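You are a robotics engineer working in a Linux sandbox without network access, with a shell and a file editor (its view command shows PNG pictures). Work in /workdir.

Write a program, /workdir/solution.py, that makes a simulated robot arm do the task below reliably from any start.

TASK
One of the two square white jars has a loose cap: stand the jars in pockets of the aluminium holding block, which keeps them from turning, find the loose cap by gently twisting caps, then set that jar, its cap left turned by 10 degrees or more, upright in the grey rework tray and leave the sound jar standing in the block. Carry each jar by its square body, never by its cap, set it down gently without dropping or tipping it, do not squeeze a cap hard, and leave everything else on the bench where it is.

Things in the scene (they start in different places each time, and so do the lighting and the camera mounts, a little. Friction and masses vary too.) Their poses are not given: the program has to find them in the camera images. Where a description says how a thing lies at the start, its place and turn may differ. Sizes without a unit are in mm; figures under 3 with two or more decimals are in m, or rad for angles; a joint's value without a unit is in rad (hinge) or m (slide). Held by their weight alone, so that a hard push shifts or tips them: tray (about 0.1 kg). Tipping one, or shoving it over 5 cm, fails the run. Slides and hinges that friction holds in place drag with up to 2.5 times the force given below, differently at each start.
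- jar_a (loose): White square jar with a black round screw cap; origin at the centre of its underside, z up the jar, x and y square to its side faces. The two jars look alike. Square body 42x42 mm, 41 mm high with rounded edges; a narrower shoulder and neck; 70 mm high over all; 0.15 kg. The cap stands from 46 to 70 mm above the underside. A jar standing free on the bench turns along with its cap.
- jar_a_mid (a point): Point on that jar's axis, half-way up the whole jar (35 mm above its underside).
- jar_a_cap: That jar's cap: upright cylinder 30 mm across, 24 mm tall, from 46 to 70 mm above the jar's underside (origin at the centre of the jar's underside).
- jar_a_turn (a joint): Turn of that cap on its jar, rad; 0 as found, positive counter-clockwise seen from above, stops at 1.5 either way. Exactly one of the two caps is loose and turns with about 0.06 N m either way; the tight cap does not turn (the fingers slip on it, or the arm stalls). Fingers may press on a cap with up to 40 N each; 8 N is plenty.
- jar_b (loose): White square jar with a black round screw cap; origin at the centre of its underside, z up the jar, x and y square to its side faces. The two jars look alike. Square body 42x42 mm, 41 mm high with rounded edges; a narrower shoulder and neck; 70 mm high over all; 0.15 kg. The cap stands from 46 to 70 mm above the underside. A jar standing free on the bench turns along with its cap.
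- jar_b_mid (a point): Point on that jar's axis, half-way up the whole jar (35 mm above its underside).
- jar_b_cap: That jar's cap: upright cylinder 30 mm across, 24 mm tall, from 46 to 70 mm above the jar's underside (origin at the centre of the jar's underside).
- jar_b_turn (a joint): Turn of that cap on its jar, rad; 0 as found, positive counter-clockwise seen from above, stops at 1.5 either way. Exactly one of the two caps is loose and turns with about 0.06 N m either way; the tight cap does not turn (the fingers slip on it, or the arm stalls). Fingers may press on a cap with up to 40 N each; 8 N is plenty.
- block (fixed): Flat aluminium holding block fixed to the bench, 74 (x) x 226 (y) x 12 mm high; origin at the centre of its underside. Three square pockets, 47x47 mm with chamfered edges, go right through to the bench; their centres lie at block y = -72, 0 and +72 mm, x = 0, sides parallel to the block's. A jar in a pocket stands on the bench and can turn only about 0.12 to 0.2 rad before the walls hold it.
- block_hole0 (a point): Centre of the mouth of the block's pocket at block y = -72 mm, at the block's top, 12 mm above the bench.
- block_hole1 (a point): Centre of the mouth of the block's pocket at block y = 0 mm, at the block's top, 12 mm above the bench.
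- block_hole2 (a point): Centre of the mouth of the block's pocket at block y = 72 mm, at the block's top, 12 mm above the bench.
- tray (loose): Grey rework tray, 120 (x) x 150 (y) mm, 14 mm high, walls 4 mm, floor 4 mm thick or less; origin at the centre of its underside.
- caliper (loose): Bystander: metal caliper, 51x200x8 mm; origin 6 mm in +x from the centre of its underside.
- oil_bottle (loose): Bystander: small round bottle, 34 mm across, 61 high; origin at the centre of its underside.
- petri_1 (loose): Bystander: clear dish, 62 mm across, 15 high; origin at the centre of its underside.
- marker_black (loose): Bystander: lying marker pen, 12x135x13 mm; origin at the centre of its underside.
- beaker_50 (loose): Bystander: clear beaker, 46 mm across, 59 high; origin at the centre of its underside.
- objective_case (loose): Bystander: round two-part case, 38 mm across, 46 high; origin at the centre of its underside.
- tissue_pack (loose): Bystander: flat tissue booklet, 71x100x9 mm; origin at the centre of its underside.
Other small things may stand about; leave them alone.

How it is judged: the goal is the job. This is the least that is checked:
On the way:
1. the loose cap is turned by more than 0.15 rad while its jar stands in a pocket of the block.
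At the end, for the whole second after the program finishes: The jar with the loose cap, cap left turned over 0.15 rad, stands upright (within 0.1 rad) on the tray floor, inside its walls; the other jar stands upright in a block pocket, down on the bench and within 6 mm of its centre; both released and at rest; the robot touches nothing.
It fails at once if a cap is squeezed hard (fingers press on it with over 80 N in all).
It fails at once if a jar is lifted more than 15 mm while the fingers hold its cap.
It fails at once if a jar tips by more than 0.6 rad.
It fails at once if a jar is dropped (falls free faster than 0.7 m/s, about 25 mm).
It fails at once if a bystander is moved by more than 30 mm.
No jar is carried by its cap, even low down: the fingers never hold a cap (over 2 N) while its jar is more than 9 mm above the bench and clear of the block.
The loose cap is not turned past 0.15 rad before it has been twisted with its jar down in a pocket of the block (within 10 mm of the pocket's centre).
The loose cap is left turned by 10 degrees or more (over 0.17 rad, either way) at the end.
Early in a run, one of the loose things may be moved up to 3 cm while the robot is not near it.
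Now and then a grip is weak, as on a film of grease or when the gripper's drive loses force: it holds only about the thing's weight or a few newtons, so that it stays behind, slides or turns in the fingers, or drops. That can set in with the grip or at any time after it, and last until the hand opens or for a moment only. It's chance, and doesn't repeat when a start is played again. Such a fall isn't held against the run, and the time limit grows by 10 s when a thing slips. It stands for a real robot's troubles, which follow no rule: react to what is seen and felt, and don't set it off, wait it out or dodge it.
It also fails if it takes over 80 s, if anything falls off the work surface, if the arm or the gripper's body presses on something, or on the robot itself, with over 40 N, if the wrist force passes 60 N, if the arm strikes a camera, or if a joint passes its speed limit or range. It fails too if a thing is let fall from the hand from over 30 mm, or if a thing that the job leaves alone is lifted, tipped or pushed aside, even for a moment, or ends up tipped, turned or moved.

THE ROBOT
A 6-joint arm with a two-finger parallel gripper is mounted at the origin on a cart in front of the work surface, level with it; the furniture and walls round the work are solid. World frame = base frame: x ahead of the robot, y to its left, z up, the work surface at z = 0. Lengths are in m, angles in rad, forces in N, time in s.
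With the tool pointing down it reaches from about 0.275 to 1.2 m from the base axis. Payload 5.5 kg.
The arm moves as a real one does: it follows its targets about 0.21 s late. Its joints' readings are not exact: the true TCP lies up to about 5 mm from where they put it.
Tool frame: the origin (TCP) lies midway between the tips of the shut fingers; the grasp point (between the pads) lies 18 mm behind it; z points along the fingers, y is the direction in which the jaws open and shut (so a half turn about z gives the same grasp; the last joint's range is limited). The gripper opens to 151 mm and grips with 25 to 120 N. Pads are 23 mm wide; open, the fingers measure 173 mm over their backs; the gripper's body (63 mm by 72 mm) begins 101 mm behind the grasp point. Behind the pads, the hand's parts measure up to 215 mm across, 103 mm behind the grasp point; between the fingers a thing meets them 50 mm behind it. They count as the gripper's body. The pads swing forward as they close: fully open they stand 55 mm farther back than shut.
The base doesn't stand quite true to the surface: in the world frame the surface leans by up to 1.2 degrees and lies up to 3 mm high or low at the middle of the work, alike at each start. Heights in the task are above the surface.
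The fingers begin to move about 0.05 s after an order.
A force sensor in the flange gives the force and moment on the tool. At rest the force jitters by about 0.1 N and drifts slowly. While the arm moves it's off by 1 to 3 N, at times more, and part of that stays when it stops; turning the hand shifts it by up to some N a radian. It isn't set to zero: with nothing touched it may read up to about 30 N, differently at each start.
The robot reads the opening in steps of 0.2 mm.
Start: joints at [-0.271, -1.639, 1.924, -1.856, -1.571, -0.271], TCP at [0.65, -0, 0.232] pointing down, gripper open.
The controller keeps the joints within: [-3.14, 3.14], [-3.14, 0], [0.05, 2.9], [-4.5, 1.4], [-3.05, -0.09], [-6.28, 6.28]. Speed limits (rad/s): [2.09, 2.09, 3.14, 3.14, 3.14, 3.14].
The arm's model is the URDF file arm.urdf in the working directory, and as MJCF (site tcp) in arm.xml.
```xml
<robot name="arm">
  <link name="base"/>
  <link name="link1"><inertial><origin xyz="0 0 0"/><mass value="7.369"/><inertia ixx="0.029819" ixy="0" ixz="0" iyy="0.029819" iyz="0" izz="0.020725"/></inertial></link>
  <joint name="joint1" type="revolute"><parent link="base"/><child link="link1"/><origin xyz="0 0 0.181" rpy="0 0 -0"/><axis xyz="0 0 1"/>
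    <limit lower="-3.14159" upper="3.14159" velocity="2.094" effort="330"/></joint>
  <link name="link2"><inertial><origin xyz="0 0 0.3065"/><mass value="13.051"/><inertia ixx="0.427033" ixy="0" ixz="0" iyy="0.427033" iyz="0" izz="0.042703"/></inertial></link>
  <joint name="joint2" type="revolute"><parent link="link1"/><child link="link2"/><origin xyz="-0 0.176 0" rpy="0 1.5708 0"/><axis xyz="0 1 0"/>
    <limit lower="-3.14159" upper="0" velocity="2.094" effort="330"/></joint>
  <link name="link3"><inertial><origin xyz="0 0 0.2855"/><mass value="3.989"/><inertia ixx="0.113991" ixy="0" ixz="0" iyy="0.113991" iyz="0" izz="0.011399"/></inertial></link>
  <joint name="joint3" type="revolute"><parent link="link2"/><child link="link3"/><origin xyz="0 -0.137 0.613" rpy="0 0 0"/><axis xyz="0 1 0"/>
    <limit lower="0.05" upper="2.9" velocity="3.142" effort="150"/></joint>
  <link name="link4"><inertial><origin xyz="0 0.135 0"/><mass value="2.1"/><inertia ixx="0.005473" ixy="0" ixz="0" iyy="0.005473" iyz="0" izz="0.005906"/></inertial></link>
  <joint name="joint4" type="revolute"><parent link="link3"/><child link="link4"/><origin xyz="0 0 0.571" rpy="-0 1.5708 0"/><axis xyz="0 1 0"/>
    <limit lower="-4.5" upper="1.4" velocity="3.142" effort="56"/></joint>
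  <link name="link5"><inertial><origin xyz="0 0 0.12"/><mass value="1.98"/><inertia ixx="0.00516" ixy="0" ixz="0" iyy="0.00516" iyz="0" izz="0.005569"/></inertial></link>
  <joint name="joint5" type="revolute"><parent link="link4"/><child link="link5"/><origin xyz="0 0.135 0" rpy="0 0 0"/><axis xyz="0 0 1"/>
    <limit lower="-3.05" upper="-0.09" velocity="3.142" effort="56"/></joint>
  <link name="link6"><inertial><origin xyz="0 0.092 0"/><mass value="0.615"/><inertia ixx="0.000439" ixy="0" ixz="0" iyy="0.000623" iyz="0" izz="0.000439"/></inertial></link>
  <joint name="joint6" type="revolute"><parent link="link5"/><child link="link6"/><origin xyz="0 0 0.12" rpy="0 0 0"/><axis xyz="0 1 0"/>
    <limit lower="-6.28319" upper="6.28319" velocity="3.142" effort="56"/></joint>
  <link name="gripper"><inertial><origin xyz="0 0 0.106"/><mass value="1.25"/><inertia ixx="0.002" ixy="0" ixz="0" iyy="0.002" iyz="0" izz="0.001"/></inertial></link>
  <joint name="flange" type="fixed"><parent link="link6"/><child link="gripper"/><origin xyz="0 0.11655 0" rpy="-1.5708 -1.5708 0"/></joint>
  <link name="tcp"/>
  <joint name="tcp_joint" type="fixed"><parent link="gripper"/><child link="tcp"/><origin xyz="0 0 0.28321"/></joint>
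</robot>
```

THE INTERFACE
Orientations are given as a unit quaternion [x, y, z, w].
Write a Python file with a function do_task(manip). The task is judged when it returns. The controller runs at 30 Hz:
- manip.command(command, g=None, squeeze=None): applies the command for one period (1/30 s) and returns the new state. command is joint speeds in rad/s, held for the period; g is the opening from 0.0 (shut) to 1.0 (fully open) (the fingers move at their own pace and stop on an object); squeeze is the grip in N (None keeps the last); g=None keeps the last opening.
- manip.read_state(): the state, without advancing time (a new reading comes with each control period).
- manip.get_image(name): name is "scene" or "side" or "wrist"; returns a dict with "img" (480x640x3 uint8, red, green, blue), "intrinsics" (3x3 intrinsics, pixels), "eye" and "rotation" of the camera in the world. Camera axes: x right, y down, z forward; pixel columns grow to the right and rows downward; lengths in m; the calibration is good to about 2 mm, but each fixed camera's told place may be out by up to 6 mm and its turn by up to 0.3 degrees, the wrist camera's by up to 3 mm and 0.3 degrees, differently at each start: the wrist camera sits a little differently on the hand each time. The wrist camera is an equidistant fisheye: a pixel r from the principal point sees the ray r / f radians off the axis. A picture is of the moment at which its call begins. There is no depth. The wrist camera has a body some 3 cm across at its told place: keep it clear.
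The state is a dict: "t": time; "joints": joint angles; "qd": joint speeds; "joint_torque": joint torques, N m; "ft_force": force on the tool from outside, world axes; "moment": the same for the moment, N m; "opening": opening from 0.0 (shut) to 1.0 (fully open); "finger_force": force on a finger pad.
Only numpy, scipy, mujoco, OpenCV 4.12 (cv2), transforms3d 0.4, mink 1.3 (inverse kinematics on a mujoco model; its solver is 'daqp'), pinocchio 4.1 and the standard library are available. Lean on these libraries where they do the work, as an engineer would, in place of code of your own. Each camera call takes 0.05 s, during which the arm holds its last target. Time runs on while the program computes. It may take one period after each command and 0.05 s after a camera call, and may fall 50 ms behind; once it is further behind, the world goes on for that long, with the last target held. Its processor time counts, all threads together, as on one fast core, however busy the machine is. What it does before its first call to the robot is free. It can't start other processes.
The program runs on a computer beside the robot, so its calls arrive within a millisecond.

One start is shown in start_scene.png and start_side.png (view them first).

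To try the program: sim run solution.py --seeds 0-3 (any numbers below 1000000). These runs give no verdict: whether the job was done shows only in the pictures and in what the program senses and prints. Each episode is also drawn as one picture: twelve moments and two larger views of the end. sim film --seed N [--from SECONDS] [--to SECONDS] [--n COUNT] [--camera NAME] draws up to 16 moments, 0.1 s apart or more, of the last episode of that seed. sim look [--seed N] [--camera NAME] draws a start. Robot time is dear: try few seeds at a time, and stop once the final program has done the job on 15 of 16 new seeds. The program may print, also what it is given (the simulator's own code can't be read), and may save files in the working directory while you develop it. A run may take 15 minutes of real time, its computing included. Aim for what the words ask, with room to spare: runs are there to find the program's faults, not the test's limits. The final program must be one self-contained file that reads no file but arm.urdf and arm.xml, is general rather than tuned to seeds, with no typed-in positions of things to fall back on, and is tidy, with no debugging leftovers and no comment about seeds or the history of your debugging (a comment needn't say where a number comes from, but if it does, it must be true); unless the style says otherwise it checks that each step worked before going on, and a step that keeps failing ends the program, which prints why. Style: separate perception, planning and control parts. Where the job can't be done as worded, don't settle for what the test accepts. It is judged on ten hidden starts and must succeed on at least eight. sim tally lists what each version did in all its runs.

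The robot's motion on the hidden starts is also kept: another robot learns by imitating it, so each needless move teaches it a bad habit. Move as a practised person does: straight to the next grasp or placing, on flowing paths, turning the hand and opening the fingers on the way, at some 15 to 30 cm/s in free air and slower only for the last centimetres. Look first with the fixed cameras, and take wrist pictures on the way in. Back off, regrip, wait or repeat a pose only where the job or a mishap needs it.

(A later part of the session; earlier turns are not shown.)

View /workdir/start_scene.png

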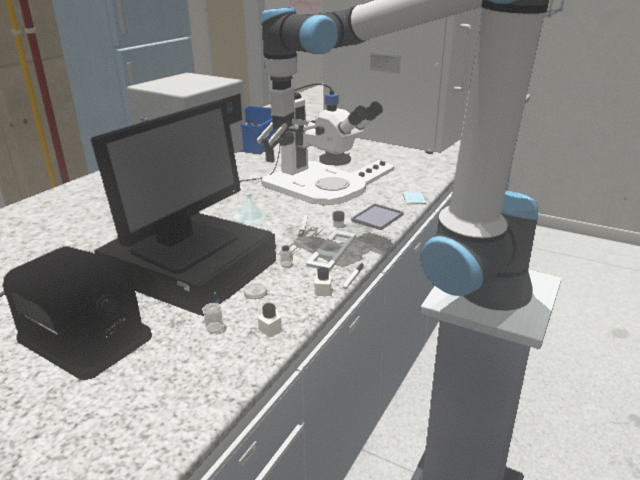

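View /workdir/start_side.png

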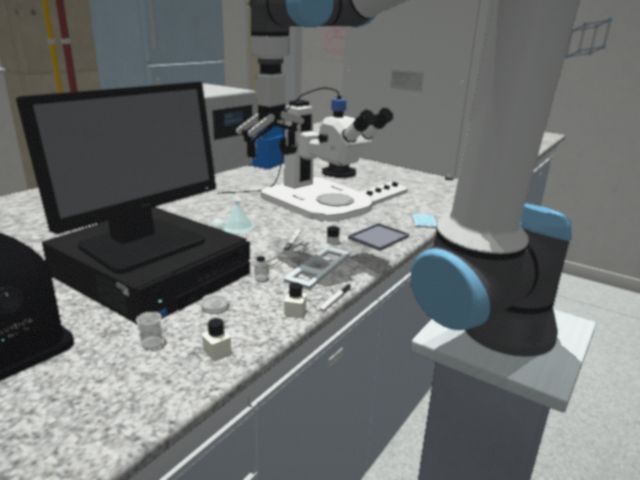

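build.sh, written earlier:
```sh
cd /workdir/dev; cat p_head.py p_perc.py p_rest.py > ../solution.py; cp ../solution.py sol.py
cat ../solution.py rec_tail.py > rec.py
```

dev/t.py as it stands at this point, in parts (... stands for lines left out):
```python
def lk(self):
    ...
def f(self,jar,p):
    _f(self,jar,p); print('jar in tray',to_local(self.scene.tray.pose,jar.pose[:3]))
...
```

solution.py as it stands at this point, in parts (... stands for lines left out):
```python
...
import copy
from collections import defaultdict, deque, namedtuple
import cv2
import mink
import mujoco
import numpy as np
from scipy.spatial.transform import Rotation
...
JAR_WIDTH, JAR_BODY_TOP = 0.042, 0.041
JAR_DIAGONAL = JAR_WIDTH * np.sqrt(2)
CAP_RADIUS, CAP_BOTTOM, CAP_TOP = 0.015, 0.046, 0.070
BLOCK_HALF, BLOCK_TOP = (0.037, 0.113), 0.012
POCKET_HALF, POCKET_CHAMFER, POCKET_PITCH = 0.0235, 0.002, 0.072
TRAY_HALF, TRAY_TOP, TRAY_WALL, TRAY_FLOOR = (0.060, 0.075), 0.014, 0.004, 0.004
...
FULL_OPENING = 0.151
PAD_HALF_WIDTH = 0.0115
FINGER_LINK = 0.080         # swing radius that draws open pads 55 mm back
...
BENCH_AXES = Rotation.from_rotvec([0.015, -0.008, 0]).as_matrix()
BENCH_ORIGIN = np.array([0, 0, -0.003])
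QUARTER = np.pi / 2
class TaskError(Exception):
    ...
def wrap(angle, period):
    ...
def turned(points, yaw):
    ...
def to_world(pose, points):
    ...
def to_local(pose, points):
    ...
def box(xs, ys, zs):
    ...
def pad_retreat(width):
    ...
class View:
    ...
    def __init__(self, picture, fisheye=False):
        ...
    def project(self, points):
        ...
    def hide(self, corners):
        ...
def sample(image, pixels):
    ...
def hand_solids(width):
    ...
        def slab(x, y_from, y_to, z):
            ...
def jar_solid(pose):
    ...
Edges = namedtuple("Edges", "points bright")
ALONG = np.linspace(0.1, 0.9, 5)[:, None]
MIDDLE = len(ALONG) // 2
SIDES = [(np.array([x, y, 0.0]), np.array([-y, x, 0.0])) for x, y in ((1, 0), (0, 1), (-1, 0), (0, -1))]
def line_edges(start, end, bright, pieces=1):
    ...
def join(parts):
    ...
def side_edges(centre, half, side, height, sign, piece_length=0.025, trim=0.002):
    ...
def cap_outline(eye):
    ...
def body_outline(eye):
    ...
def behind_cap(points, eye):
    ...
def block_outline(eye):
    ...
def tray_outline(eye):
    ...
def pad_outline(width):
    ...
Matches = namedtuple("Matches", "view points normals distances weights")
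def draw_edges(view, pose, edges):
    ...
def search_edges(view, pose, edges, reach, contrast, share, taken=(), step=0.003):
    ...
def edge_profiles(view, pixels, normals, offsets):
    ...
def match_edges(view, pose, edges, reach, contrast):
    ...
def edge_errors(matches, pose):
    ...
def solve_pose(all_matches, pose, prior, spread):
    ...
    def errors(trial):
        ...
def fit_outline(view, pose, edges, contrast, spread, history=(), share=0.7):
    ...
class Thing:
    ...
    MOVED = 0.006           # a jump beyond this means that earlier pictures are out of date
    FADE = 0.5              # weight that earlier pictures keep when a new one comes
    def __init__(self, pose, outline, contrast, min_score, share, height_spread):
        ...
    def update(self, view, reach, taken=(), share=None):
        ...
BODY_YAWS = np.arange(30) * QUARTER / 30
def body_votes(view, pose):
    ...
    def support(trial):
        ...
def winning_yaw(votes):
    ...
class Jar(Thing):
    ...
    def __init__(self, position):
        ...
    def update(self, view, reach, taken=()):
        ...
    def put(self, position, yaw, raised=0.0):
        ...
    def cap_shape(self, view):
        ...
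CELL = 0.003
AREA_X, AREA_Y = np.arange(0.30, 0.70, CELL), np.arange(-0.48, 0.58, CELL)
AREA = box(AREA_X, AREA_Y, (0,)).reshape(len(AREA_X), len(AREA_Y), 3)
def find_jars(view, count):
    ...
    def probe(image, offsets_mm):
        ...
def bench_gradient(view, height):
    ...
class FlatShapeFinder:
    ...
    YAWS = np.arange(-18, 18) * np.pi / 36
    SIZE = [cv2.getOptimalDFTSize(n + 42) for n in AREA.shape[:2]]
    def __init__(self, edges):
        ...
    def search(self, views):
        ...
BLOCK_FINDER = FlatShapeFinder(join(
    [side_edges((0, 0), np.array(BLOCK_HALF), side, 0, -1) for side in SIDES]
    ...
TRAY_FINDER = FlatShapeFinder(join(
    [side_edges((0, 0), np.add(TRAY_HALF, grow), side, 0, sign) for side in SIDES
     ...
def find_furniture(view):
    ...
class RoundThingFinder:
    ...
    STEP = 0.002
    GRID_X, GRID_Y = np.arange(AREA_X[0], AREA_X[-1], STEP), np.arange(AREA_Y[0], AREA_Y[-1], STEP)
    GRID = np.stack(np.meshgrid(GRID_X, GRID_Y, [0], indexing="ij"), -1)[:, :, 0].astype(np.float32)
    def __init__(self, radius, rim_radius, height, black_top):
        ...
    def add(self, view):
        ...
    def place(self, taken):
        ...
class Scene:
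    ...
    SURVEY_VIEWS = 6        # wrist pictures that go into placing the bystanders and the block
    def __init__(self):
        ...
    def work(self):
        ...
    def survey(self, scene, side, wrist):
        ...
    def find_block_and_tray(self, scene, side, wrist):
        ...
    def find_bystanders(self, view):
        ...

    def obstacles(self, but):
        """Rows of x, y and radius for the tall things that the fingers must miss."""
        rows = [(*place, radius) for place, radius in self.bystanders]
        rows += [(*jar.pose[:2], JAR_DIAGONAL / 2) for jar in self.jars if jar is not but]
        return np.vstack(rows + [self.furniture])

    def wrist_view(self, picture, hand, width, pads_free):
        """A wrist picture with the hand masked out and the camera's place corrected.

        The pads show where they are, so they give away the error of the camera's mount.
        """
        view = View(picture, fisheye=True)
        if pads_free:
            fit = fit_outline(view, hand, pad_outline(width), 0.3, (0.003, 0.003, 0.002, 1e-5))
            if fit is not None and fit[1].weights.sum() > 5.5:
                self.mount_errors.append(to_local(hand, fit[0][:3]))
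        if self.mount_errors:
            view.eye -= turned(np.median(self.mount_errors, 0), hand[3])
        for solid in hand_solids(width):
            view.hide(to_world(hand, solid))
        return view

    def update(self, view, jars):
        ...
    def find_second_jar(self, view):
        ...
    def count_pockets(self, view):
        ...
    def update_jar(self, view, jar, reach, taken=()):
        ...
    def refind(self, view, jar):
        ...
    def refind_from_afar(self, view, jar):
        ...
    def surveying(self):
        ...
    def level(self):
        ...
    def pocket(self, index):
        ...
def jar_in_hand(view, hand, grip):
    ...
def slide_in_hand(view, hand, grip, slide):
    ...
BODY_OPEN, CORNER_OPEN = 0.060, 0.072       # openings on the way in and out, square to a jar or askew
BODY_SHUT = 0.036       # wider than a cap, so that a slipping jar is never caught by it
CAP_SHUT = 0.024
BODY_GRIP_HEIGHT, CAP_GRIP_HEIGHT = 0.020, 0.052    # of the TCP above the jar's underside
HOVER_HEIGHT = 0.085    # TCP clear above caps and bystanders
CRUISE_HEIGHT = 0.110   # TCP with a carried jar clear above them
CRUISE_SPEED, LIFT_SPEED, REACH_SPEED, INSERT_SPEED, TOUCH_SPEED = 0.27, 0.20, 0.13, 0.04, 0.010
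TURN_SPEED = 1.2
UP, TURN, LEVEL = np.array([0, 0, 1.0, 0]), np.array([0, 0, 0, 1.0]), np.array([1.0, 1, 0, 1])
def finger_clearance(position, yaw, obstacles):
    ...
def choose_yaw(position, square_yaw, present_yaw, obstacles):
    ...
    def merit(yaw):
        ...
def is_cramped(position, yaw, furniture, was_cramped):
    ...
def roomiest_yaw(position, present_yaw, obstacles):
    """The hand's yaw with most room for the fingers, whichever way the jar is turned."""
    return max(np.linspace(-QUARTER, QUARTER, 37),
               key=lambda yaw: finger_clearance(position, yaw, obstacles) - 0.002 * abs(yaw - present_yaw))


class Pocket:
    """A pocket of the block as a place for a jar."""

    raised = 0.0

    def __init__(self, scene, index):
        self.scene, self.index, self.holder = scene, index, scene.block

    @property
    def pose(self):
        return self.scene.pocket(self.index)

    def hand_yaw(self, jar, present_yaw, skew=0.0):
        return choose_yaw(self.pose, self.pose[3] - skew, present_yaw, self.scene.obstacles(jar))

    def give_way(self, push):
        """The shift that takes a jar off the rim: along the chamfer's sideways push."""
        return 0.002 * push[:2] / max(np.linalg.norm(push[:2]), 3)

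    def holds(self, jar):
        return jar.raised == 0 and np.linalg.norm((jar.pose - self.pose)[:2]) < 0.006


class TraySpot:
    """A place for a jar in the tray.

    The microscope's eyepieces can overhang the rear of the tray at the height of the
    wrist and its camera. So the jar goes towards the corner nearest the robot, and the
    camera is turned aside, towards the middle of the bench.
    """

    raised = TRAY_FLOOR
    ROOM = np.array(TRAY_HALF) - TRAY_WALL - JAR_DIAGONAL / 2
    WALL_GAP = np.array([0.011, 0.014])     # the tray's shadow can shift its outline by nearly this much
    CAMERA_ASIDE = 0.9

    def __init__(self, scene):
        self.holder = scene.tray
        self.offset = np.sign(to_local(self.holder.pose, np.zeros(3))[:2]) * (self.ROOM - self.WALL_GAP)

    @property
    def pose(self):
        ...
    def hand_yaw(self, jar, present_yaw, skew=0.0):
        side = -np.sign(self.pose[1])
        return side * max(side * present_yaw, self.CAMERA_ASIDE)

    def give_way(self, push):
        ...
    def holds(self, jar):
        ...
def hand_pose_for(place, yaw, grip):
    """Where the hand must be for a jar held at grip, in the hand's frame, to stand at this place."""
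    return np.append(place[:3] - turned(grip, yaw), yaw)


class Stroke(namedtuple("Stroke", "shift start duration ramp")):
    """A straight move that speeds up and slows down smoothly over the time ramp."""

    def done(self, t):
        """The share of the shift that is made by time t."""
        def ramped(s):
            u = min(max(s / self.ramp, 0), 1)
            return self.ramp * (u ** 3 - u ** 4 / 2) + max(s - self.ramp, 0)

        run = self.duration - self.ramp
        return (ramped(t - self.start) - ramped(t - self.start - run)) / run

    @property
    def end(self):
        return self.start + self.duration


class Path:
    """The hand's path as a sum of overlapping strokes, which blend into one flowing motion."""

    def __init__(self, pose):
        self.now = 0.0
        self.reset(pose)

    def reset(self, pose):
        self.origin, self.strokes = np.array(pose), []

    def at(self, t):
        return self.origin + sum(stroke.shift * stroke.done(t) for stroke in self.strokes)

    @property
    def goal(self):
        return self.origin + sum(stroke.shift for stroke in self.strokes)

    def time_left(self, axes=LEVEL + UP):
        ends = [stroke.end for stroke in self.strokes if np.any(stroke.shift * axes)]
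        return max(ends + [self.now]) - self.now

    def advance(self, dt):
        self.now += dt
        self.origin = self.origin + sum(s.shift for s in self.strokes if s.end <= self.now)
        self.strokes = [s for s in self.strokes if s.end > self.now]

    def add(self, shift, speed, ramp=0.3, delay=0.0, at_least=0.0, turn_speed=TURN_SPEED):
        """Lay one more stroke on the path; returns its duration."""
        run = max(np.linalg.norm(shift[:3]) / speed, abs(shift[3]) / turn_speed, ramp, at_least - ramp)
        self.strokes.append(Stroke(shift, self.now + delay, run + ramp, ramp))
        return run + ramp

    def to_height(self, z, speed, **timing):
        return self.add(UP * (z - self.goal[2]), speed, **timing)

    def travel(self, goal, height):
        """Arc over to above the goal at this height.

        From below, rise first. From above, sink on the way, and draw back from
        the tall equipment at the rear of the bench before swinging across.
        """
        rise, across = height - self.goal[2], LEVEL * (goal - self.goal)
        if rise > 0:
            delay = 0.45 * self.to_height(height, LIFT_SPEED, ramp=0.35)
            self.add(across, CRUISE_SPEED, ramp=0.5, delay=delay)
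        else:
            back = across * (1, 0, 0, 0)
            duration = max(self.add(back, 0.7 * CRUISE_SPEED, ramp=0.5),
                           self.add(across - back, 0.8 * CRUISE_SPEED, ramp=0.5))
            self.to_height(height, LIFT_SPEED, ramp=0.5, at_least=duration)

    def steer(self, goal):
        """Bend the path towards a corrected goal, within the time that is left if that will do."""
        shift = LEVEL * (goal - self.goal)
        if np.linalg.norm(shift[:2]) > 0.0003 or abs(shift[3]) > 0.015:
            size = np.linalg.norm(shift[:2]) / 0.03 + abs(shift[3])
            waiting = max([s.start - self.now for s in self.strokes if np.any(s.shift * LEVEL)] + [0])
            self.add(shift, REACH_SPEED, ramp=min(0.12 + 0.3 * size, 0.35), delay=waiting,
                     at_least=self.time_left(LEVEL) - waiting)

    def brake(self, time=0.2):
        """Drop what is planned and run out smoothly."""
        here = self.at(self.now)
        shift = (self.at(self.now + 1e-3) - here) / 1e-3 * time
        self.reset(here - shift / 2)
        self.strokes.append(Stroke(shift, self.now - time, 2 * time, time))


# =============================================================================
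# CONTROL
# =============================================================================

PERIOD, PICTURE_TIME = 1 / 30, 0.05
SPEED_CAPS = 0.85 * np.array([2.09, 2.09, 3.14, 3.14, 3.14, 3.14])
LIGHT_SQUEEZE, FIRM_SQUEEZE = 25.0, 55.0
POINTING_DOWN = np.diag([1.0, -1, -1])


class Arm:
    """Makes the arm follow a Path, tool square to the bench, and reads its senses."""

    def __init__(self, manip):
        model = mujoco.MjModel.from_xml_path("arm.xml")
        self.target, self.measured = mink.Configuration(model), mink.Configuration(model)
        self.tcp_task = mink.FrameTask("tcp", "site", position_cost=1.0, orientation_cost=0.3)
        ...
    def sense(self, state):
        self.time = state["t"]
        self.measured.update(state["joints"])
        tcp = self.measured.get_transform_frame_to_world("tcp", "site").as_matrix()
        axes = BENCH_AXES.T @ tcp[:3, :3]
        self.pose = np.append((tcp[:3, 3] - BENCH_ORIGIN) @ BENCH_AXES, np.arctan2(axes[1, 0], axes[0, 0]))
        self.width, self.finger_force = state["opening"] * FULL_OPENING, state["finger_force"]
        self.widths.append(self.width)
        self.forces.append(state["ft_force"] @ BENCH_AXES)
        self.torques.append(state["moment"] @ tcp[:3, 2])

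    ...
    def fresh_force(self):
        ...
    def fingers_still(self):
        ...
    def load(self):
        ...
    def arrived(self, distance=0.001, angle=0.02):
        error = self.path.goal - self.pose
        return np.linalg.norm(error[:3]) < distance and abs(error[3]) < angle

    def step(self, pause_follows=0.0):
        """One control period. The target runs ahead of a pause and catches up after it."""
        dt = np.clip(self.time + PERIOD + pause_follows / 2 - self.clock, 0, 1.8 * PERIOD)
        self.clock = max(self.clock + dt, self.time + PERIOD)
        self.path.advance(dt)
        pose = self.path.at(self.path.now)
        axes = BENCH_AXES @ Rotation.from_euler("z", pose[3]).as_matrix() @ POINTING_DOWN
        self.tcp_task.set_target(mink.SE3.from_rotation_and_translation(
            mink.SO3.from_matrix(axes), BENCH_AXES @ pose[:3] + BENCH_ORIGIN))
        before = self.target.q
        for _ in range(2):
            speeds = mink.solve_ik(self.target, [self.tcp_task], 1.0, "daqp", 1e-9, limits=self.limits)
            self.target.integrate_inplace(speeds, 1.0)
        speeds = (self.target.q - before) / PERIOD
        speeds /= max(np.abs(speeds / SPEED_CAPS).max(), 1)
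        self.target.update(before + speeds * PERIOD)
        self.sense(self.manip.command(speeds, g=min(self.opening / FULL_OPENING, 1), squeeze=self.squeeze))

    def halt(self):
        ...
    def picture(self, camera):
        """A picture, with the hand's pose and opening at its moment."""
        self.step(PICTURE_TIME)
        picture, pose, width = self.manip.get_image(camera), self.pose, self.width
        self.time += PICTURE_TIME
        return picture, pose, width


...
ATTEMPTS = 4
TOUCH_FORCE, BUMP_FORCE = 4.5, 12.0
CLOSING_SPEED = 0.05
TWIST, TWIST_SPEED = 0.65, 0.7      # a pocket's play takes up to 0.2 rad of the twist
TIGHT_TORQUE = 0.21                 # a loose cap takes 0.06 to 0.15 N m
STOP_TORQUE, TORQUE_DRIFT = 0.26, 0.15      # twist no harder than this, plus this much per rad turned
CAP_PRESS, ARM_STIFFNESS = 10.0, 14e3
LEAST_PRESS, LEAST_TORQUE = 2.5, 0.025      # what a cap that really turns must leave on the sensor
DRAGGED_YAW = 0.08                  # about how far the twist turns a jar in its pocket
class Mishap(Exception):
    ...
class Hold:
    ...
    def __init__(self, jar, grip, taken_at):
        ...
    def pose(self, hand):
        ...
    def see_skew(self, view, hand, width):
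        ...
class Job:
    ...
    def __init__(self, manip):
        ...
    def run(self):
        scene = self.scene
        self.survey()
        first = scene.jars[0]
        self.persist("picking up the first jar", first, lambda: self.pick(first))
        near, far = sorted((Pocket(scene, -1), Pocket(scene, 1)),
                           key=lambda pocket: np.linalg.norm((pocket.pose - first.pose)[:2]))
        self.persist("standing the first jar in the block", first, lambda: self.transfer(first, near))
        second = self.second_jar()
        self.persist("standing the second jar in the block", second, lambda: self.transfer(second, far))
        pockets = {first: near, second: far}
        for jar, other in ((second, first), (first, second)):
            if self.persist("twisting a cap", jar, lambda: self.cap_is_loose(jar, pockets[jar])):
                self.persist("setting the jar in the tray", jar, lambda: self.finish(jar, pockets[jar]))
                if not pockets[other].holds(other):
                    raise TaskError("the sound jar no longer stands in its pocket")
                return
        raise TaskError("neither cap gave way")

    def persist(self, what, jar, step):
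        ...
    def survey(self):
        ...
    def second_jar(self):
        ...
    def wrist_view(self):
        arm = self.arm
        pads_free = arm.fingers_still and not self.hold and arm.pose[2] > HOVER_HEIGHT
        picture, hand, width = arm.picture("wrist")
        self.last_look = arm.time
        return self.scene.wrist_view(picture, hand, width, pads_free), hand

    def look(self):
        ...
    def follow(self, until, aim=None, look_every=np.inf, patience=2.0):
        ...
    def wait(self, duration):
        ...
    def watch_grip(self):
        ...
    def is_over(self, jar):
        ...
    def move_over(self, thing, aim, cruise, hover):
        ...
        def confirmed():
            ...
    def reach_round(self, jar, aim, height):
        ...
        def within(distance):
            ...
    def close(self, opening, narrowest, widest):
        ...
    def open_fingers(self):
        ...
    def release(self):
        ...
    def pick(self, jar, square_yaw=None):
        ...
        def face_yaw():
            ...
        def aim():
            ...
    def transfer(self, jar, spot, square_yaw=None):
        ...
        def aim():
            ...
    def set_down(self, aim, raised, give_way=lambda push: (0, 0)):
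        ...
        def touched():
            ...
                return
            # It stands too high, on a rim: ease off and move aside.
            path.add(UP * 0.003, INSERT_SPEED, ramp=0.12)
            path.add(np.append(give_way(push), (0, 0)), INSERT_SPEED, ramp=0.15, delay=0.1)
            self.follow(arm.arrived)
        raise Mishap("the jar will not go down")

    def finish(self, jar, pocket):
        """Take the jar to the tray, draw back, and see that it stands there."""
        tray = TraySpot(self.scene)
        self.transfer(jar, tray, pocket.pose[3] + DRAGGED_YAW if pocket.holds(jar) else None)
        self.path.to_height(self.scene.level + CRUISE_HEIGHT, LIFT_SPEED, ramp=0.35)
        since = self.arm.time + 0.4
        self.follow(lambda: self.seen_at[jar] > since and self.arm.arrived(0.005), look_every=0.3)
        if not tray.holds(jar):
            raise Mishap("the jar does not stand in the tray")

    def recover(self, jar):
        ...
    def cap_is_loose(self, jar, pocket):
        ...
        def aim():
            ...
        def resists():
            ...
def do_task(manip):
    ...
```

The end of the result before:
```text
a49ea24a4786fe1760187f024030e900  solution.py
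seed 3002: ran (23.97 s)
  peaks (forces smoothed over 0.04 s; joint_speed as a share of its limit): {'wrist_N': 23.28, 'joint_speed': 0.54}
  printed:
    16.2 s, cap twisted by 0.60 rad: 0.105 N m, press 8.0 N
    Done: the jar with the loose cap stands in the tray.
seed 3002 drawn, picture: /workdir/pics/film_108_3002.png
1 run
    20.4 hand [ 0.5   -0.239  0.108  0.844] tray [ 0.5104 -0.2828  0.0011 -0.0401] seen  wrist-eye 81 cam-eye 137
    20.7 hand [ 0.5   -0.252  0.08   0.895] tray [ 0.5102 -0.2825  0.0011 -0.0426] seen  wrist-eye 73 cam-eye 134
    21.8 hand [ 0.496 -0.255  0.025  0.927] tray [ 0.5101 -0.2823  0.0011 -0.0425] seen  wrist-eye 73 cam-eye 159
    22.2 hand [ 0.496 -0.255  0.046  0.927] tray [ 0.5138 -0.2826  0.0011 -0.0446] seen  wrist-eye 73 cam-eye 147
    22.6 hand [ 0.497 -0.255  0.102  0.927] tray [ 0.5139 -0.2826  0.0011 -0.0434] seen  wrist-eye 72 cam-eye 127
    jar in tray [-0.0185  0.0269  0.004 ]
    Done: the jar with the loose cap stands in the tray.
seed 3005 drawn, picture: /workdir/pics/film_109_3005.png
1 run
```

```bash
cd /workdir; sim run solution.py --seeds 4000-4003 | grep -v drawn
```

```text
seed 4000: ran (26.88 s)
  peaks (forces smoothed over 0.04 s; joint_speed as a share of its limit): {'wrist_N': 16.25, 'joint_speed': 0.4}
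  printed:
    16.0 s, cap twisted by 0.12 rad: 0.336 N m, press 9.6 N
    20.0 s, cap twisted by 0.60 rad: 0.123 N m, press 8.5 N
    Done: the jar with the loose cap stands in the tray.
seed 4001: ran (27.03 s)
  peaks (forces smoothed over 0.04 s; joint_speed as a share of its limit): {'wrist_N': 18.61, 'joint_speed': 0.48}
  printed:
    16.1 s, cap twisted by 0.10 rad: 0.281 N m, press 14.2 N
    20.1 s, cap twisted by 0.60 rad: 0.119 N m, press 11.2 N
    Done: the jar with the loose cap stands in the tray.
seed 4002: ran (22.67 s)
  peaks (forces smoothed over 0.04 s; joint_speed as a share of its limit): {'wrist_N': 16.55, 'joint_speed': 0.56}
  printed:
    16.0 s, cap twisted by 0.60 rad: 0.076 N m, press 8.2 N
    Done: the jar with the loose cap stands in the tray.
seed 4003: ran (23.23 s)
  peaks (forces smoothed over 0.04 s; joint_speed as a share of its limit): {'wrist_N': 13.77, 'joint_speed': 0.51}
  printed:
    16.6 s, cap twisted by 0.60 rad: 0.108 N m, press 9.4 N
    Done: the jar with the loose cap stands in the tray.
4 run
```

```bash
cd /workdir; sim run solution.py --seeds 4004-4009 | grep -v drawn
```

```text
seed 4004: ran (24.57 s)
  peaks (forces smoothed over 0.04 s; joint_speed as a share of its limit): {'wrist_N': 13.11, 'joint_speed': 0.45}
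  printed:
    16.2 s, cap twisted by 0.60 rad: 0.083 N m, press 11.2 N
    17.8 s, setting the jar in the tray: the grip is too weak
    Done: the jar with the loose cap stands in the tray.
seed 4005: ran (28.12 s)
  peaks (forces smoothed over 0.04 s; joint_speed as a share of its limit): {'wrist_N': 16.46, 'joint_speed': 0.39}
  printed:
    15.7 s, cap twisted by 0.05 rad: 0.286 N m, press 10.2 N
    19.7 s, cap twisted by 0.60 rad: 0.083 N m, press 10.3 N
    21.0 s, setting the jar in the tray: the grip is too weak
    Done: the jar with the loose cap stands in the tray.
seed 4006: stopped at 23.84 s: the arm or the gripper's body pressed on something with over 40 N (gripper body/arm wrist3 on stereo_microscope_c9) (23.84 s)
  peaks (forces smoothed over 0.04 s; joint_speed as a share of its limit): {'wrist_N': 42.91, 'joint_speed': 0.45}
  printed:
    16.5 s, cap twisted by 0.12 rad: 0.446 N m, press 17.3 N
    20.5 s, cap twisted by 0.60 rad: 0.118 N m, press 11.3 N
seed 4007: ran (26.58 s)
  peaks (forces smoothed over 0.04 s; joint_speed as a share of its limit): {'wrist_N': 14.59, 'joint_speed': 0.42}
  printed:
    15.7 s, cap twisted by 0.14 rad: 0.386 N m, press 11.8 N
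    19.7 s, cap twisted by 0.60 rad: 0.127 N m, press 7.5 N
    Done: the jar with the loose cap stands in the tray.
seed 4008: ran (27.88 s)
  peaks (forces smoothed over 0.04 s; joint_speed as a share of its limit): {'wrist_N': 19.01, 'joint_speed': 0.4}
  printed:
    16.9 s, cap twisted by 0.10 rad: 0.418 N m, press 14.6 N
    20.9 s, cap twisted by 0.60 rad: 0.067 N m, press 9.2 N
    Done: the jar with the loose cap stands in the tray.
seed 4009: ran (24.5 s)
  peaks (forces smoothed over 0.04 s; joint_speed as a share of its limit): {'wrist_N': 16.86, 'joint_speed': 0.53}
  printed:
    18.0 s, cap twisted by 0.60 rad: 0.081 N m, press 6.4 N
    Done: the jar with the loose cap stands in the tray.
6 run
```

```bash
cd /workdir; cat solution.py dev/t.py > dev/dbg.py;  sim run dev/dbg.py --seeds 4006 | tail -12; sim film --seed 4006 --from 23.0 --to 24 --n 4 --camera wrist
```

```text
    18.2 hand [ 0.509  0.038  0.087 -0.615] tray [ 0.5092 -0.3368 -0.0013 -0.2327]       wrist-eye 344 cam-eye 305
    20.5 s, cap twisted by 0.60 rad: 0.118 N m, press 11.3 N
    20.6 hand [ 0.509  0.039  0.051 -0.002] tray [ 0.5092 -0.3368 -0.0013 -0.2327]       wrist-eye 345 cam-eye 364
    20.9 hand [ 0.509  0.039  0.044 -0.102] tray [ 0.5092 -0.3368 -0.0012 -0.2327]       wrist-eye 345 cam-eye 357
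    22.0 hand [ 0.508  0.039  0.025 -0.214] tray [ 0.5092 -0.3368 -0.0012 -0.2327]       wrist-eye 345 cam-eye 352
    22.4 hand [ 0.509  0.035  0.077 -0.2  ] tray [ 0.5092 -0.3366 -0.0012 -0.2325] seen  wrist-eye 340 cam-eye 338
    22.7 hand [ 0.508 -0.021  0.107 -0.019] tray [ 0.5103 -0.3367 -0.0012 -0.2201] seen  wrist-eye 285 cam-eye 296
    23.1 hand [ 0.506 -0.112  0.109  0.276] tray [ 0.5101 -0.3366 -0.0012 -0.2315] seen  wrist-eye 196 cam-eye 229
    23.4 hand [ 0.504 -0.207  0.109  0.584] tray [ 0.5102 -0.3367 -0.0012 -0.2326] seen  wrist-eye 107 cam-eye 156
    23.7 hand [ 0.503 -0.269  0.109  0.785] tray [ 0.5102 -0.3369 -0.0012 -0.2341] seen  wrist-eye 59 cam-eye 105
seed 4006 drawn, picture: /workdir/pics/film_120_4006.png
1 run
picture: /workdir/pics/part_4_4006.png
```

View /workdir/pics/film_120_4006.png

View /workdir/pics/part_4_4006.png

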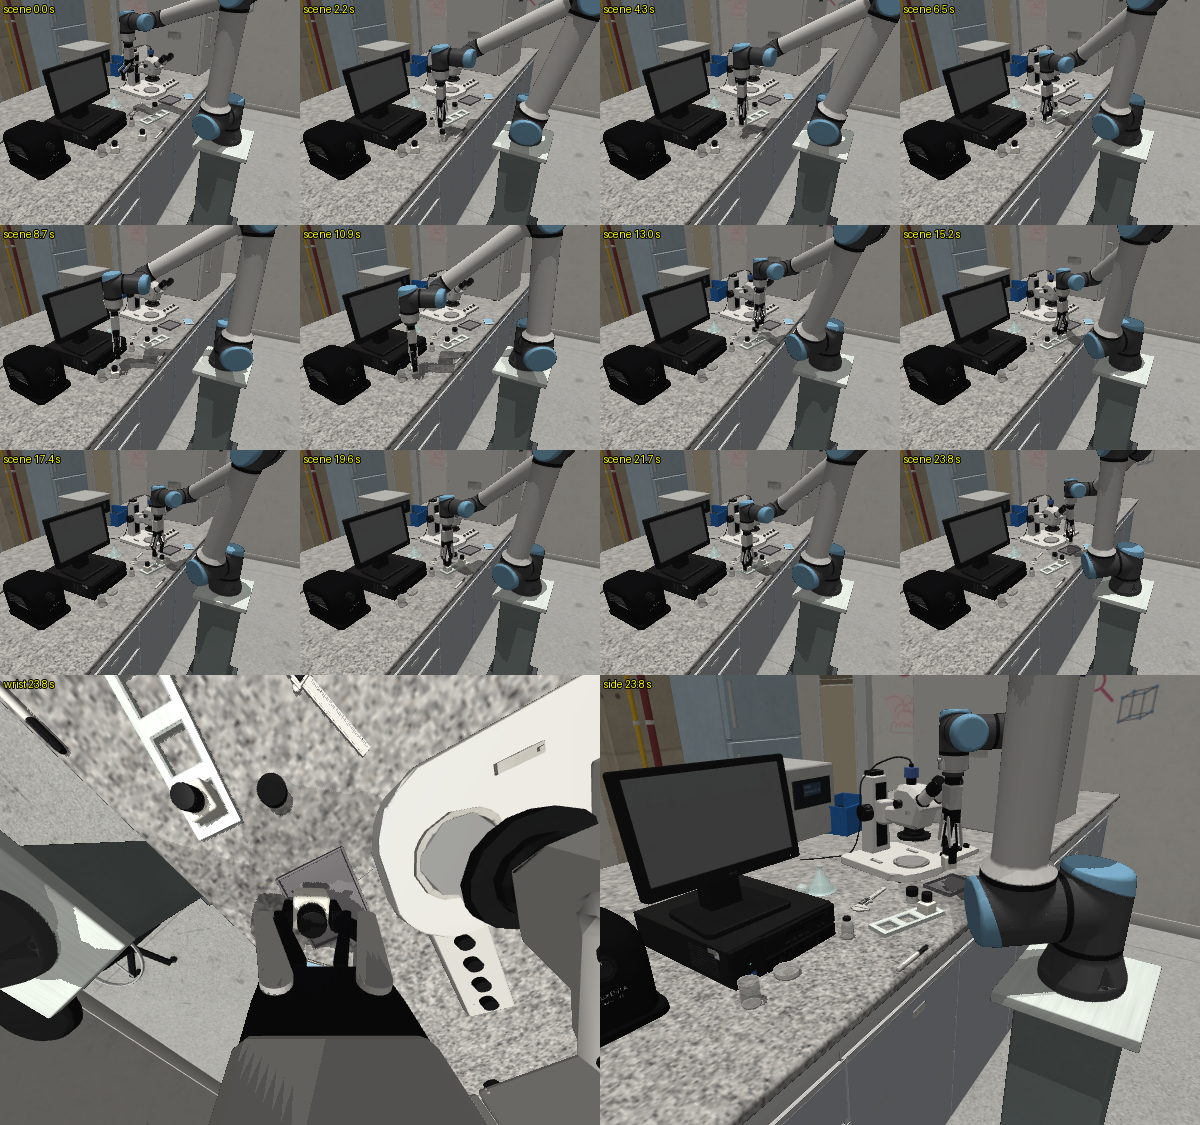

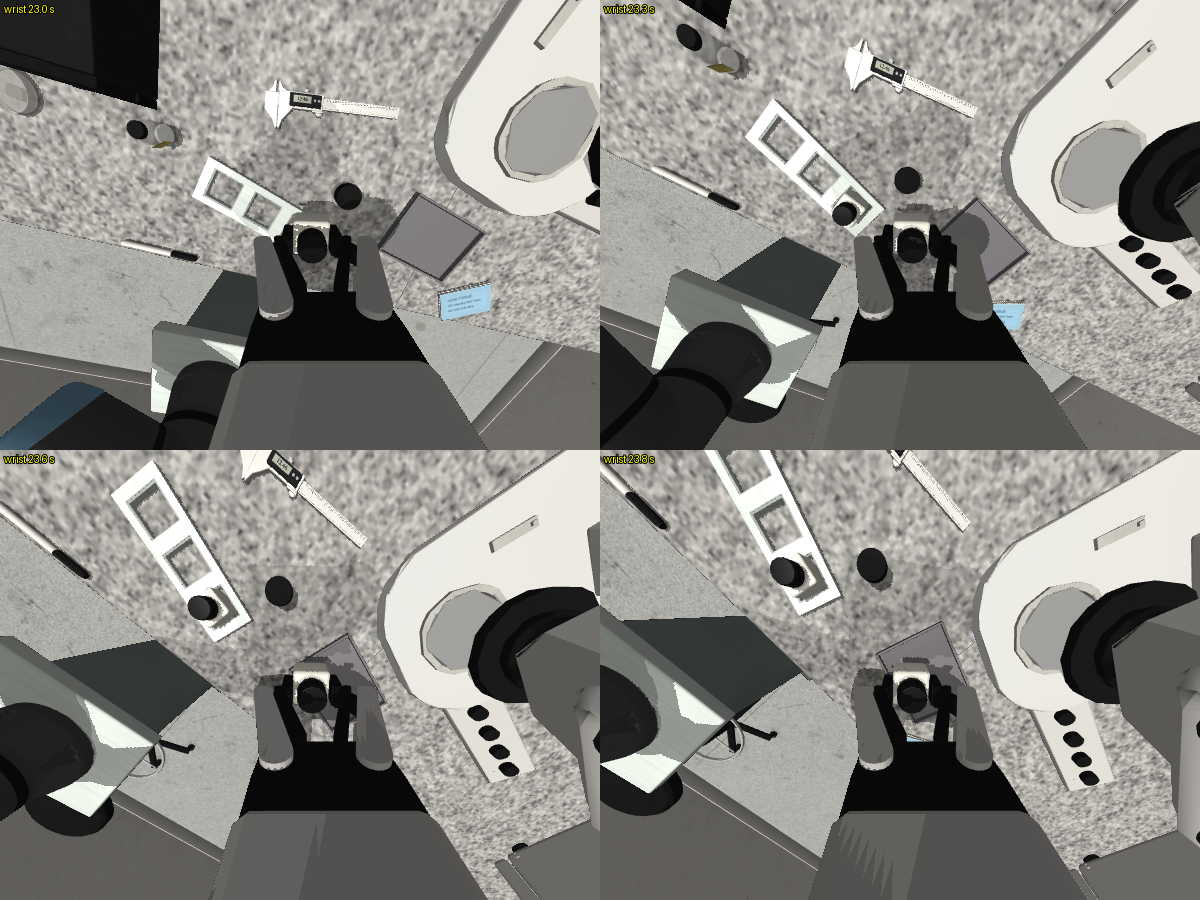

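```bash
cd /workdir; python - <<'E'
def sub(s,a,b):
    assert s.count(a)==1,(s.count(a),a); return s.replace(a,b)
p=open('dev/p_perc.py').read()
p=sub(p,"def wrist_view(self, picture, hand, width, pads_free):","def wrist_view(self, picture, hand, lean, width, pads_free):")
p=sub(p,'''        if self.mount_errors:
            view.eye -= turned(np.median(self.mount_errors, 0), hand[3])
        for solid in hand_solids(width):
            view.hide(to_world(hand, solid))
''','''        leaning = Rotation.from_euler("y", lean)
        if self.mount_errors:
            view.eye -= turned(leaning.apply(np.median(self.mount_errors, 0)), hand[3])
        for solid in hand_solids(width):
            view.hide(to_world(hand, leaning.apply(solid)))
''')
open('dev/p_perc.py','w').write(p)
r=open('dev/p_rest.py').read()
r=sub(r,'''    camera is turned aside, towards the middle of the bench.
''','''    camera is turned aside, towards the middle of the bench. For a tray that stands far
    back, the hand turns further and holds the jar with the wrist leaning that way too.
''')
r=sub(r,'''    CAMERA_ASIDE = 0.9
''','''    FAR_BACK = 0.56                         # distance from the robot
''')
r=sub(r,'''(self.ROOM - self.WALL_GAP)
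''','''(self.ROOM - self.WALL_GAP)
        far_back = np.linalg.norm(self.holder.pose[:2]) > self.FAR_BACK
        self.least_yaw, self.lean = (2.0, 0.2) if far_back else (0.9, 0.0)
''')
r=sub(r,"self.CAMERA_ASIDE)","self.least_yaw)")
r=sub(r,'''    """The hand's path as a sum of overlapping strokes, which blend into one flowing motion."""

    def __init__(self, pose):
        self.now = 0.0
''','''    """The hand's path as a sum of overlapping strokes, which blend into one flowing motion.

    Besides its pose the hand has a lean: a tilt about the jaws' axis, wrist towards the camera's side.
    """

    def __init__(self, pose):
        self.now = 0.0
        self.lean_goal, self.leaning = 0.0, Stroke(0.0, 0.0, 0.7, 0.3)
''')
r=sub(r,'''    def time_left(self, axes''','''    @property
    def lean(self):
        return self.lean_goal - self.leaning.shift * (1 - self.leaning.done(self.now))

    def lean_to(self, lean):
        self.lean_goal, self.leaning = lean, self.leaning._replace(shift=lean - self.lean, start=self.now)

    def time_left(self, axes''')
r=sub(r,'"""Makes the arm follow a Path, tool square to the bench, and reads its senses."""','"""Makes the arm follow a Path and reads its senses."""')
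r=sub(r,'''        self.width, self.finger_force =''','''        self.lean = -np.arcsin(axes[2, 0])
        self.width, self.finger_force =''')
r=sub(r,"distance and abs(error[3]) < angle","distance and max(abs(error[3]), abs(self.path.lean_goal - self.lean)) < angle")
r=sub(r,'Rotation.from_euler("z", pose[3])','Rotation.from_euler("ZY", [pose[3], self.path.lean])')
r=sub(r,'''with the hand's pose and opening at its moment."""''','''with the hand's pose, lean and opening at its moment."""''')
r=sub(r,'''        picture, pose, width = self.manip.get_image(camera), self.pose, self.width
        self.time += PICTURE_TIME
        return picture, pose, width
''','''        self.time += PICTURE_TIME
        return self.manip.get_image(camera), self.pose, self.lean, self.width
''')
r=sub(r,"and arm.pose[2] > HOVER_HEIGHT\n","and arm.pose[2] > HOVER_HEIGHT and not self.path.lean_goal\n")
r=sub(r,'picture, hand, width = arm.picture("wrist")','picture, hand, lean, width = arm.picture("wrist")')
r=sub(r,"wrist_view(picture, hand, width, pads_free)","wrist_view(picture, hand, lean, width, pads_free)")
r=sub(r,'''        tray = TraySpot(self.scene)
        self.transfer(jar, tray, pocket''','''        self.transfer(jar, tray, pocket''')
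r=sub(r,"def finish(self, jar, pocket):","def finish(self, jar, pocket, tray):")
r=sub(r,'''                self.persist("setting the jar in the tray", jar, lambda: self.finish(jar, pockets[jar]))
''','''                tray = TraySpot(scene)
                self.path.lean_to(tray.lean)
                self.persist("setting the jar in the tray", jar, lambda: self.finish(jar, pockets[jar], tray))
''')
open('dev/p_rest.py','w').write(r)
E
sh dev/build.sh; awk 'length>120' solution.py
cat > dev/t.py <<'E'

np.set_printoptions(precision=4,suppress=True,linewidth=200)
_lk=Job.look
def lk(self):
    _lk(self); s=self.scene
    if self.path.lean_goal:
        h=self.arm.pose; R=Rotation.from_euler('y',self.arm.lean); cam=to_world(h,R.apply((.087,.012,.223))); E=np.array([(.551,-.303,.345),(.529,-.373,.345),(.6,-.325,.29)])
        w=to_world(h,R.apply((0,0,.345-h[2])))
        print('%.1f hand %s lean %.2f slide %s tray %s %s  wrist-eye %.0f cam-eye %.0f cam %s'%(self.arm.time,h.round(3),self.arm.lean,self.hold and round(self.hold.slide*1000,1),s.tray.pose,'seen' if self.seen_at[s.tray]==self.arm.time else '    ',1000*np.linalg.norm((E-w)[:,:2],axis=1).min(),1000*np.linalg.norm(E-cam,axis=1).min(),cam.round(2)))
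Job.look=lk
_f=Job.finish
def f(self,jar,p,t):
    _f(self,jar,p,t); print('jar in tray',to_local(self.scene.tray.pose,jar.pose[:3]))
Job.finish=f
E
cat solution.py dev/t.py > dev/dbg.py; sim run dev/dbg.py --seeds 4006; sim run dev/dbg.py --seeds 3005
```

```text
seed 4006: ran (28.27 s)
  peaks (forces smoothed over 0.04 s; joint_speed as a share of its limit): {'wrist_N': 18.97, 'joint_speed': 0.53}
  printed:
    16.7 s, cap twisted by 0.10 rad: 0.290 N m, press 14.5 N
    20.7 s, cap twisted by 0.60 rad: 0.118 N m, press 10.9 N
    20.8 hand [ 0.509  0.039  0.051 -0.002] lean -0.00 slide None tray [ 0.5092 -0.3368 -0.0013 -0.2324]       wrist-eye 345 cam-eye 364 cam [0.6  0.05 0.27]
    21.1 hand [ 0.509  0.039  0.044 -0.102] lean 0.03 slide None tray [ 0.5092 -0.3368 -0.0013 -0.2324]       wrist-eye 343 cam-eye 358 cam [0.6  0.04 0.26]
    22.2 hand [ 0.508  0.039  0.025 -0.214] lean 0.20 slide 0.2 tray [ 0.5092 -0.3368 -0.0012 -0.2324]       wrist-eye 329 cam-eye 356 cam [0.64 0.02 0.23]
    22.6 hand [ 0.509  0.036  0.077 -0.194] lean 0.20 slide 0.2 tray [ 0.5092 -0.3367 -0.0012 -0.2317] seen  wrist-eye 329 cam-eye 344 cam [0.64 0.02 0.28]
    22.9 hand [ 0.508 -0.003  0.106  0.055] lean 0.20 slide 0.1 tray [ 0.5114 -0.3371 -0.0012 -0.2142] seen  wrist-eye 303 cam-eye 333 cam [0.64 0.02 0.31]
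    23.3 hand [ 0.507 -0.066  0.108  0.462] lean 0.20 slide 0.0 tray [ 0.5115 -0.3369 -0.0012 -0.2115] seen  wrist-eye 258 cam-eye 314 cam [0.62 0.   0.31]
    23.6 hand [ 0.506 -0.131  0.108  0.885] lean 0.20 slide -0.0 tray [ 0.5067 -0.3359 -0.0012 -0.2333] seen  wrist-eye 208 cam-eye 283 cam [ 0.58 -0.02  0.31]
    24.0 hand [ 0.504 -0.196  0.108  1.306] lean 0.20 slide -0.0 tray [ 0.5067 -0.3359 -0.0011 -0.2333]       wrist-eye 155 cam-eye 238 cam [ 0.53 -0.07  0.31]
    24.3 hand [ 0.501 -0.26   0.108  1.718] lean 0.20 slide 0.0 tray [ 0.5104 -0.3369 -0.0011 -0.2315] seen  wrist-eye 105 cam-eye 190 cam [ 0.47 -0.13  0.31]
    24.6 hand [ 0.499 -0.294  0.108  1.929] lean 0.20 slide 0.1 tray [ 0.5105 -0.3371 -0.0011 -0.233 ] seen  wrist-eye 86 cam-eye 170 cam [ 0.44 -0.18  0.31]
    24.9 hand [ 0.501 -0.305  0.085  1.995] lean 0.20 slide 0.2 tray [ 0.5104 -0.3371 -0.0011 -0.2327] seen  wrist-eye 84 cam-eye 170 cam [ 0.44 -0.19  0.29]
    25.2 hand [ 0.501 -0.306  0.052  2.   ] lean 0.20 slide 0.3 tray [ 0.5105 -0.3371 -0.0011 -0.2333] seen  wrist-eye 89 cam-eye 183 cam [ 0.44 -0.19  0.25]
    26.1 hand [ 0.501 -0.306  0.023  2.001] lean 0.20 slide None tray [ 0.5105 -0.3372 -0.0011 -0.2333] seen  wrist-eye 94 cam-eye 200 cam [ 0.44 -0.19  0.22]
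    26.6 hand [ 0.501 -0.306  0.044  2.001] lean 0.20 slide None tray [ 0.5104 -0.3372 -0.0011 -0.2338] seen  wrist-eye 90 cam-eye 187 cam [ 0.44 -0.19  0.25]
    26.9 hand [ 0.502 -0.306  0.1    2.001] lean 0.20 slide None tray [ 0.5104 -0.3371 -0.0011 -0.2331] seen  wrist-eye 81 cam-eye 164 cam [ 0.44 -0.19  0.3 ]
    jar in tray [-0.015   0.0275  0.004 ]
    Done: the jar with the loose cap stands in the tray.
seed 4006 drawn, picture: /workdir/pics/film_121_4006.png
1 run
seed 3005: ran (26.38 s)
  peaks (forces smoothed over 0.04 s; joint_speed as a share of its limit): {'wrist_N': 14.51, 'joint_speed': 0.49}
  printed:
    4.3 s, standing the first jar in the block: the grip is too weak
    19.0 s, cap twisted by 0.60 rad: 0.064 N m, press 11.3 N
    19.3 hand [ 0.505 -0.084  0.053  0.584] lean 0.01 slide None tray [ 0.5095 -0.2785  0.0011 -0.0436] seen  wrist-eye 224 cam-eye 287 cam [ 0.57 -0.03  0.28]
    19.6 hand [ 0.505 -0.084  0.047  0.313] lean 0.12 slide None tray [ 0.5125 -0.2785  0.0011 -0.0462] seen  wrist-eye 230 cam-eye 284 cam [ 0.61 -0.04  0.26]
    20.7 hand [ 0.505 -0.084  0.027  0.083] lean 0.20 slide 0.1 tray [ 0.513  -0.2817  0.0011 -0.05  ] seen  wrist-eye 225 cam-eye 272 cam [ 0.63 -0.06  0.23]
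    21.1 hand [ 0.505 -0.086  0.08   0.102] lean 0.20 slide 0.1 tray [ 0.5132 -0.2821  0.0011 -0.046 ] seen  wrist-eye 222 cam-eye 263 cam [ 0.63 -0.06  0.28]
    21.4 hand [ 0.504 -0.108  0.109  0.351] lean 0.20 slide 0.1 tray [ 0.5137 -0.2824  0.0011 -0.0428] seen  wrist-eye 211 cam-eye 262 cam [ 0.62 -0.05  0.31]
    21.8 hand [ 0.503 -0.144  0.111  0.757] lean 0.20 slide 0.0 tray [ 0.5144 -0.2824  0.0011 -0.0447] seen  wrist-eye 191 cam-eye 261 cam [ 0.59 -0.05  0.31]
    22.1 hand [ 0.502 -0.181  0.111  1.177] lean 0.20 slide -0.0 tray [ 0.5144 -0.2824  0.0011 -0.0414] seen  wrist-eye 167 cam-eye 248 cam [ 0.54 -0.06  0.31]
    22.5 hand [ 0.501 -0.218  0.111  1.597] lean 0.20 slide -0.0 tray [ 0.5144 -0.2826  0.0011 -0.0363] seen  wrist-eye 140 cam-eye 226 cam [ 0.49 -0.09  0.31]
    22.7 hand [ 0.501 -0.241  0.111  1.862] lean 0.20 slide 0.0 tray [ 0.5135 -0.2825  0.0011 -0.0438] seen  wrist-eye 123 cam-eye 210 cam [ 0.45 -0.12  0.31]
    23.1 hand [ 0.5   -0.253  0.087  1.992] lean 0.20 slide 0.2 tray [ 0.5128 -0.2818  0.0011 -0.0562] seen  wrist-eye 120 cam-eye 207 cam [ 0.44 -0.14  0.29]
    23.3 hand [ 0.5   -0.254  0.054  1.999] lean 0.20 slide 0.2 tray [ 0.5131 -0.282   0.0011 -0.0493] seen  wrist-eye 126 cam-eye 218 cam [ 0.44 -0.14  0.26]
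    24.2 hand [ 0.5   -0.254  0.025  1.997] lean 0.20 slide None tray [ 0.5135 -0.2823  0.0011 -0.0426] seen  wrist-eye 132 cam-eye 232 cam [ 0.44 -0.14  0.23]
    24.6 hand [ 0.499 -0.254  0.042  1.997] lean 0.20 slide None tray [ 0.5135 -0.2824  0.0011 -0.0429] seen  wrist-eye 129 cam-eye 224 cam [ 0.44 -0.14  0.24]
    25.1 hand [ 0.5   -0.254  0.102  1.997] lean 0.20 slide None tray [ 0.5133 -0.2821  0.0011 -0.0496] seen  wrist-eye 117 cam-eye 203 cam [ 0.44 -0.14  0.3 ]
    jar in tray [-0.0146  0.0271  0.004 ]
    Done: the jar with the loose cap stands in the tray.
seed 3005 drawn, picture: /workdir/pics/film_122_3005.png
1 run
```

View /workdir/pics/film_121_4006.png

```bash
cd /workdir; md5sum solution.py; python -m pyflakes solution.py 2>&1 | head; sim run solution.py --seeds 5000-5003 | grep -v drawn
```

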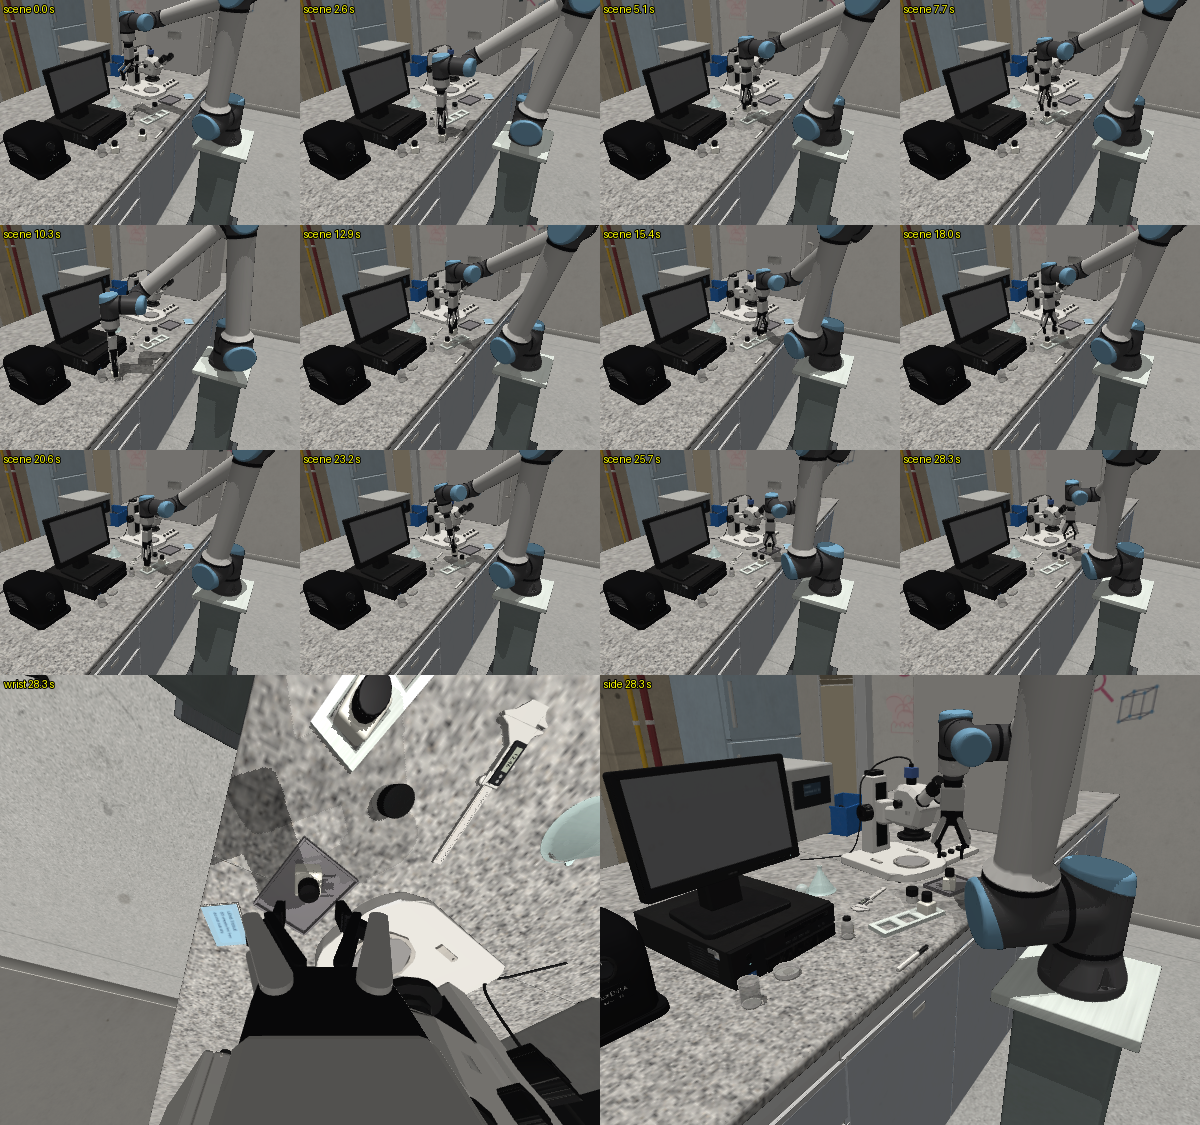

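```text
9850dd7a639056819da00e9ad63f8430  solution.py
seed 5000: ran (26.78 s)
  peaks (forces smoothed over 0.04 s; joint_speed as a share of its limit): {'wrist_N': 20.06, 'joint_speed': 0.53}
  printed:
    15.9 s, cap twisted by 0.08 rad: 0.314 N m, press 15.3 N
    19.9 s, cap twisted by 0.60 rad: 0.091 N m, press 11.4 N
    Done: the jar with the loose cap stands in the tray.
seed 5001: ran (23.62 s)
  peaks (forces smoothed over 0.04 s; joint_speed as a share of its limit): {'wrist_N': 10.76, 'joint_speed': 0.54}
  printed:
    16.3 s, cap twisted by 0.60 rad: 0.058 N m, press 6.7 N
    Done: the jar with the loose cap stands in the tray.
seed 5002: stopped at 6.09 s: the arm or the gripper's body pressed on something with over 40 N (gripper body/arm wrist3 on stereo_microscope_c8) (6.09 s)
  peaks (forces smoothed over 0.04 s; joint_speed as a share of its limit): {'wrist_N': 64.07, 'joint_speed': 0.24}
  printed:
    3.2 s, picking up the first jar: the hand did not get there, or did not see what it should
seed 5003: ran (26.9 s)
  peaks (forces smoothed over 0.04 s; joint_speed as a share of its limit): {'wrist_N': 16.66, 'joint_speed': 0.45}
  printed:
    16.1 s, cap twisted by 0.12 rad: 0.367 N m, press 10.4 N
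    20.1 s, cap twisted by 0.60 rad: 0.136 N m, press 10.1 N
    Done: the jar with the loose cap stands in the tray.
4 run
```

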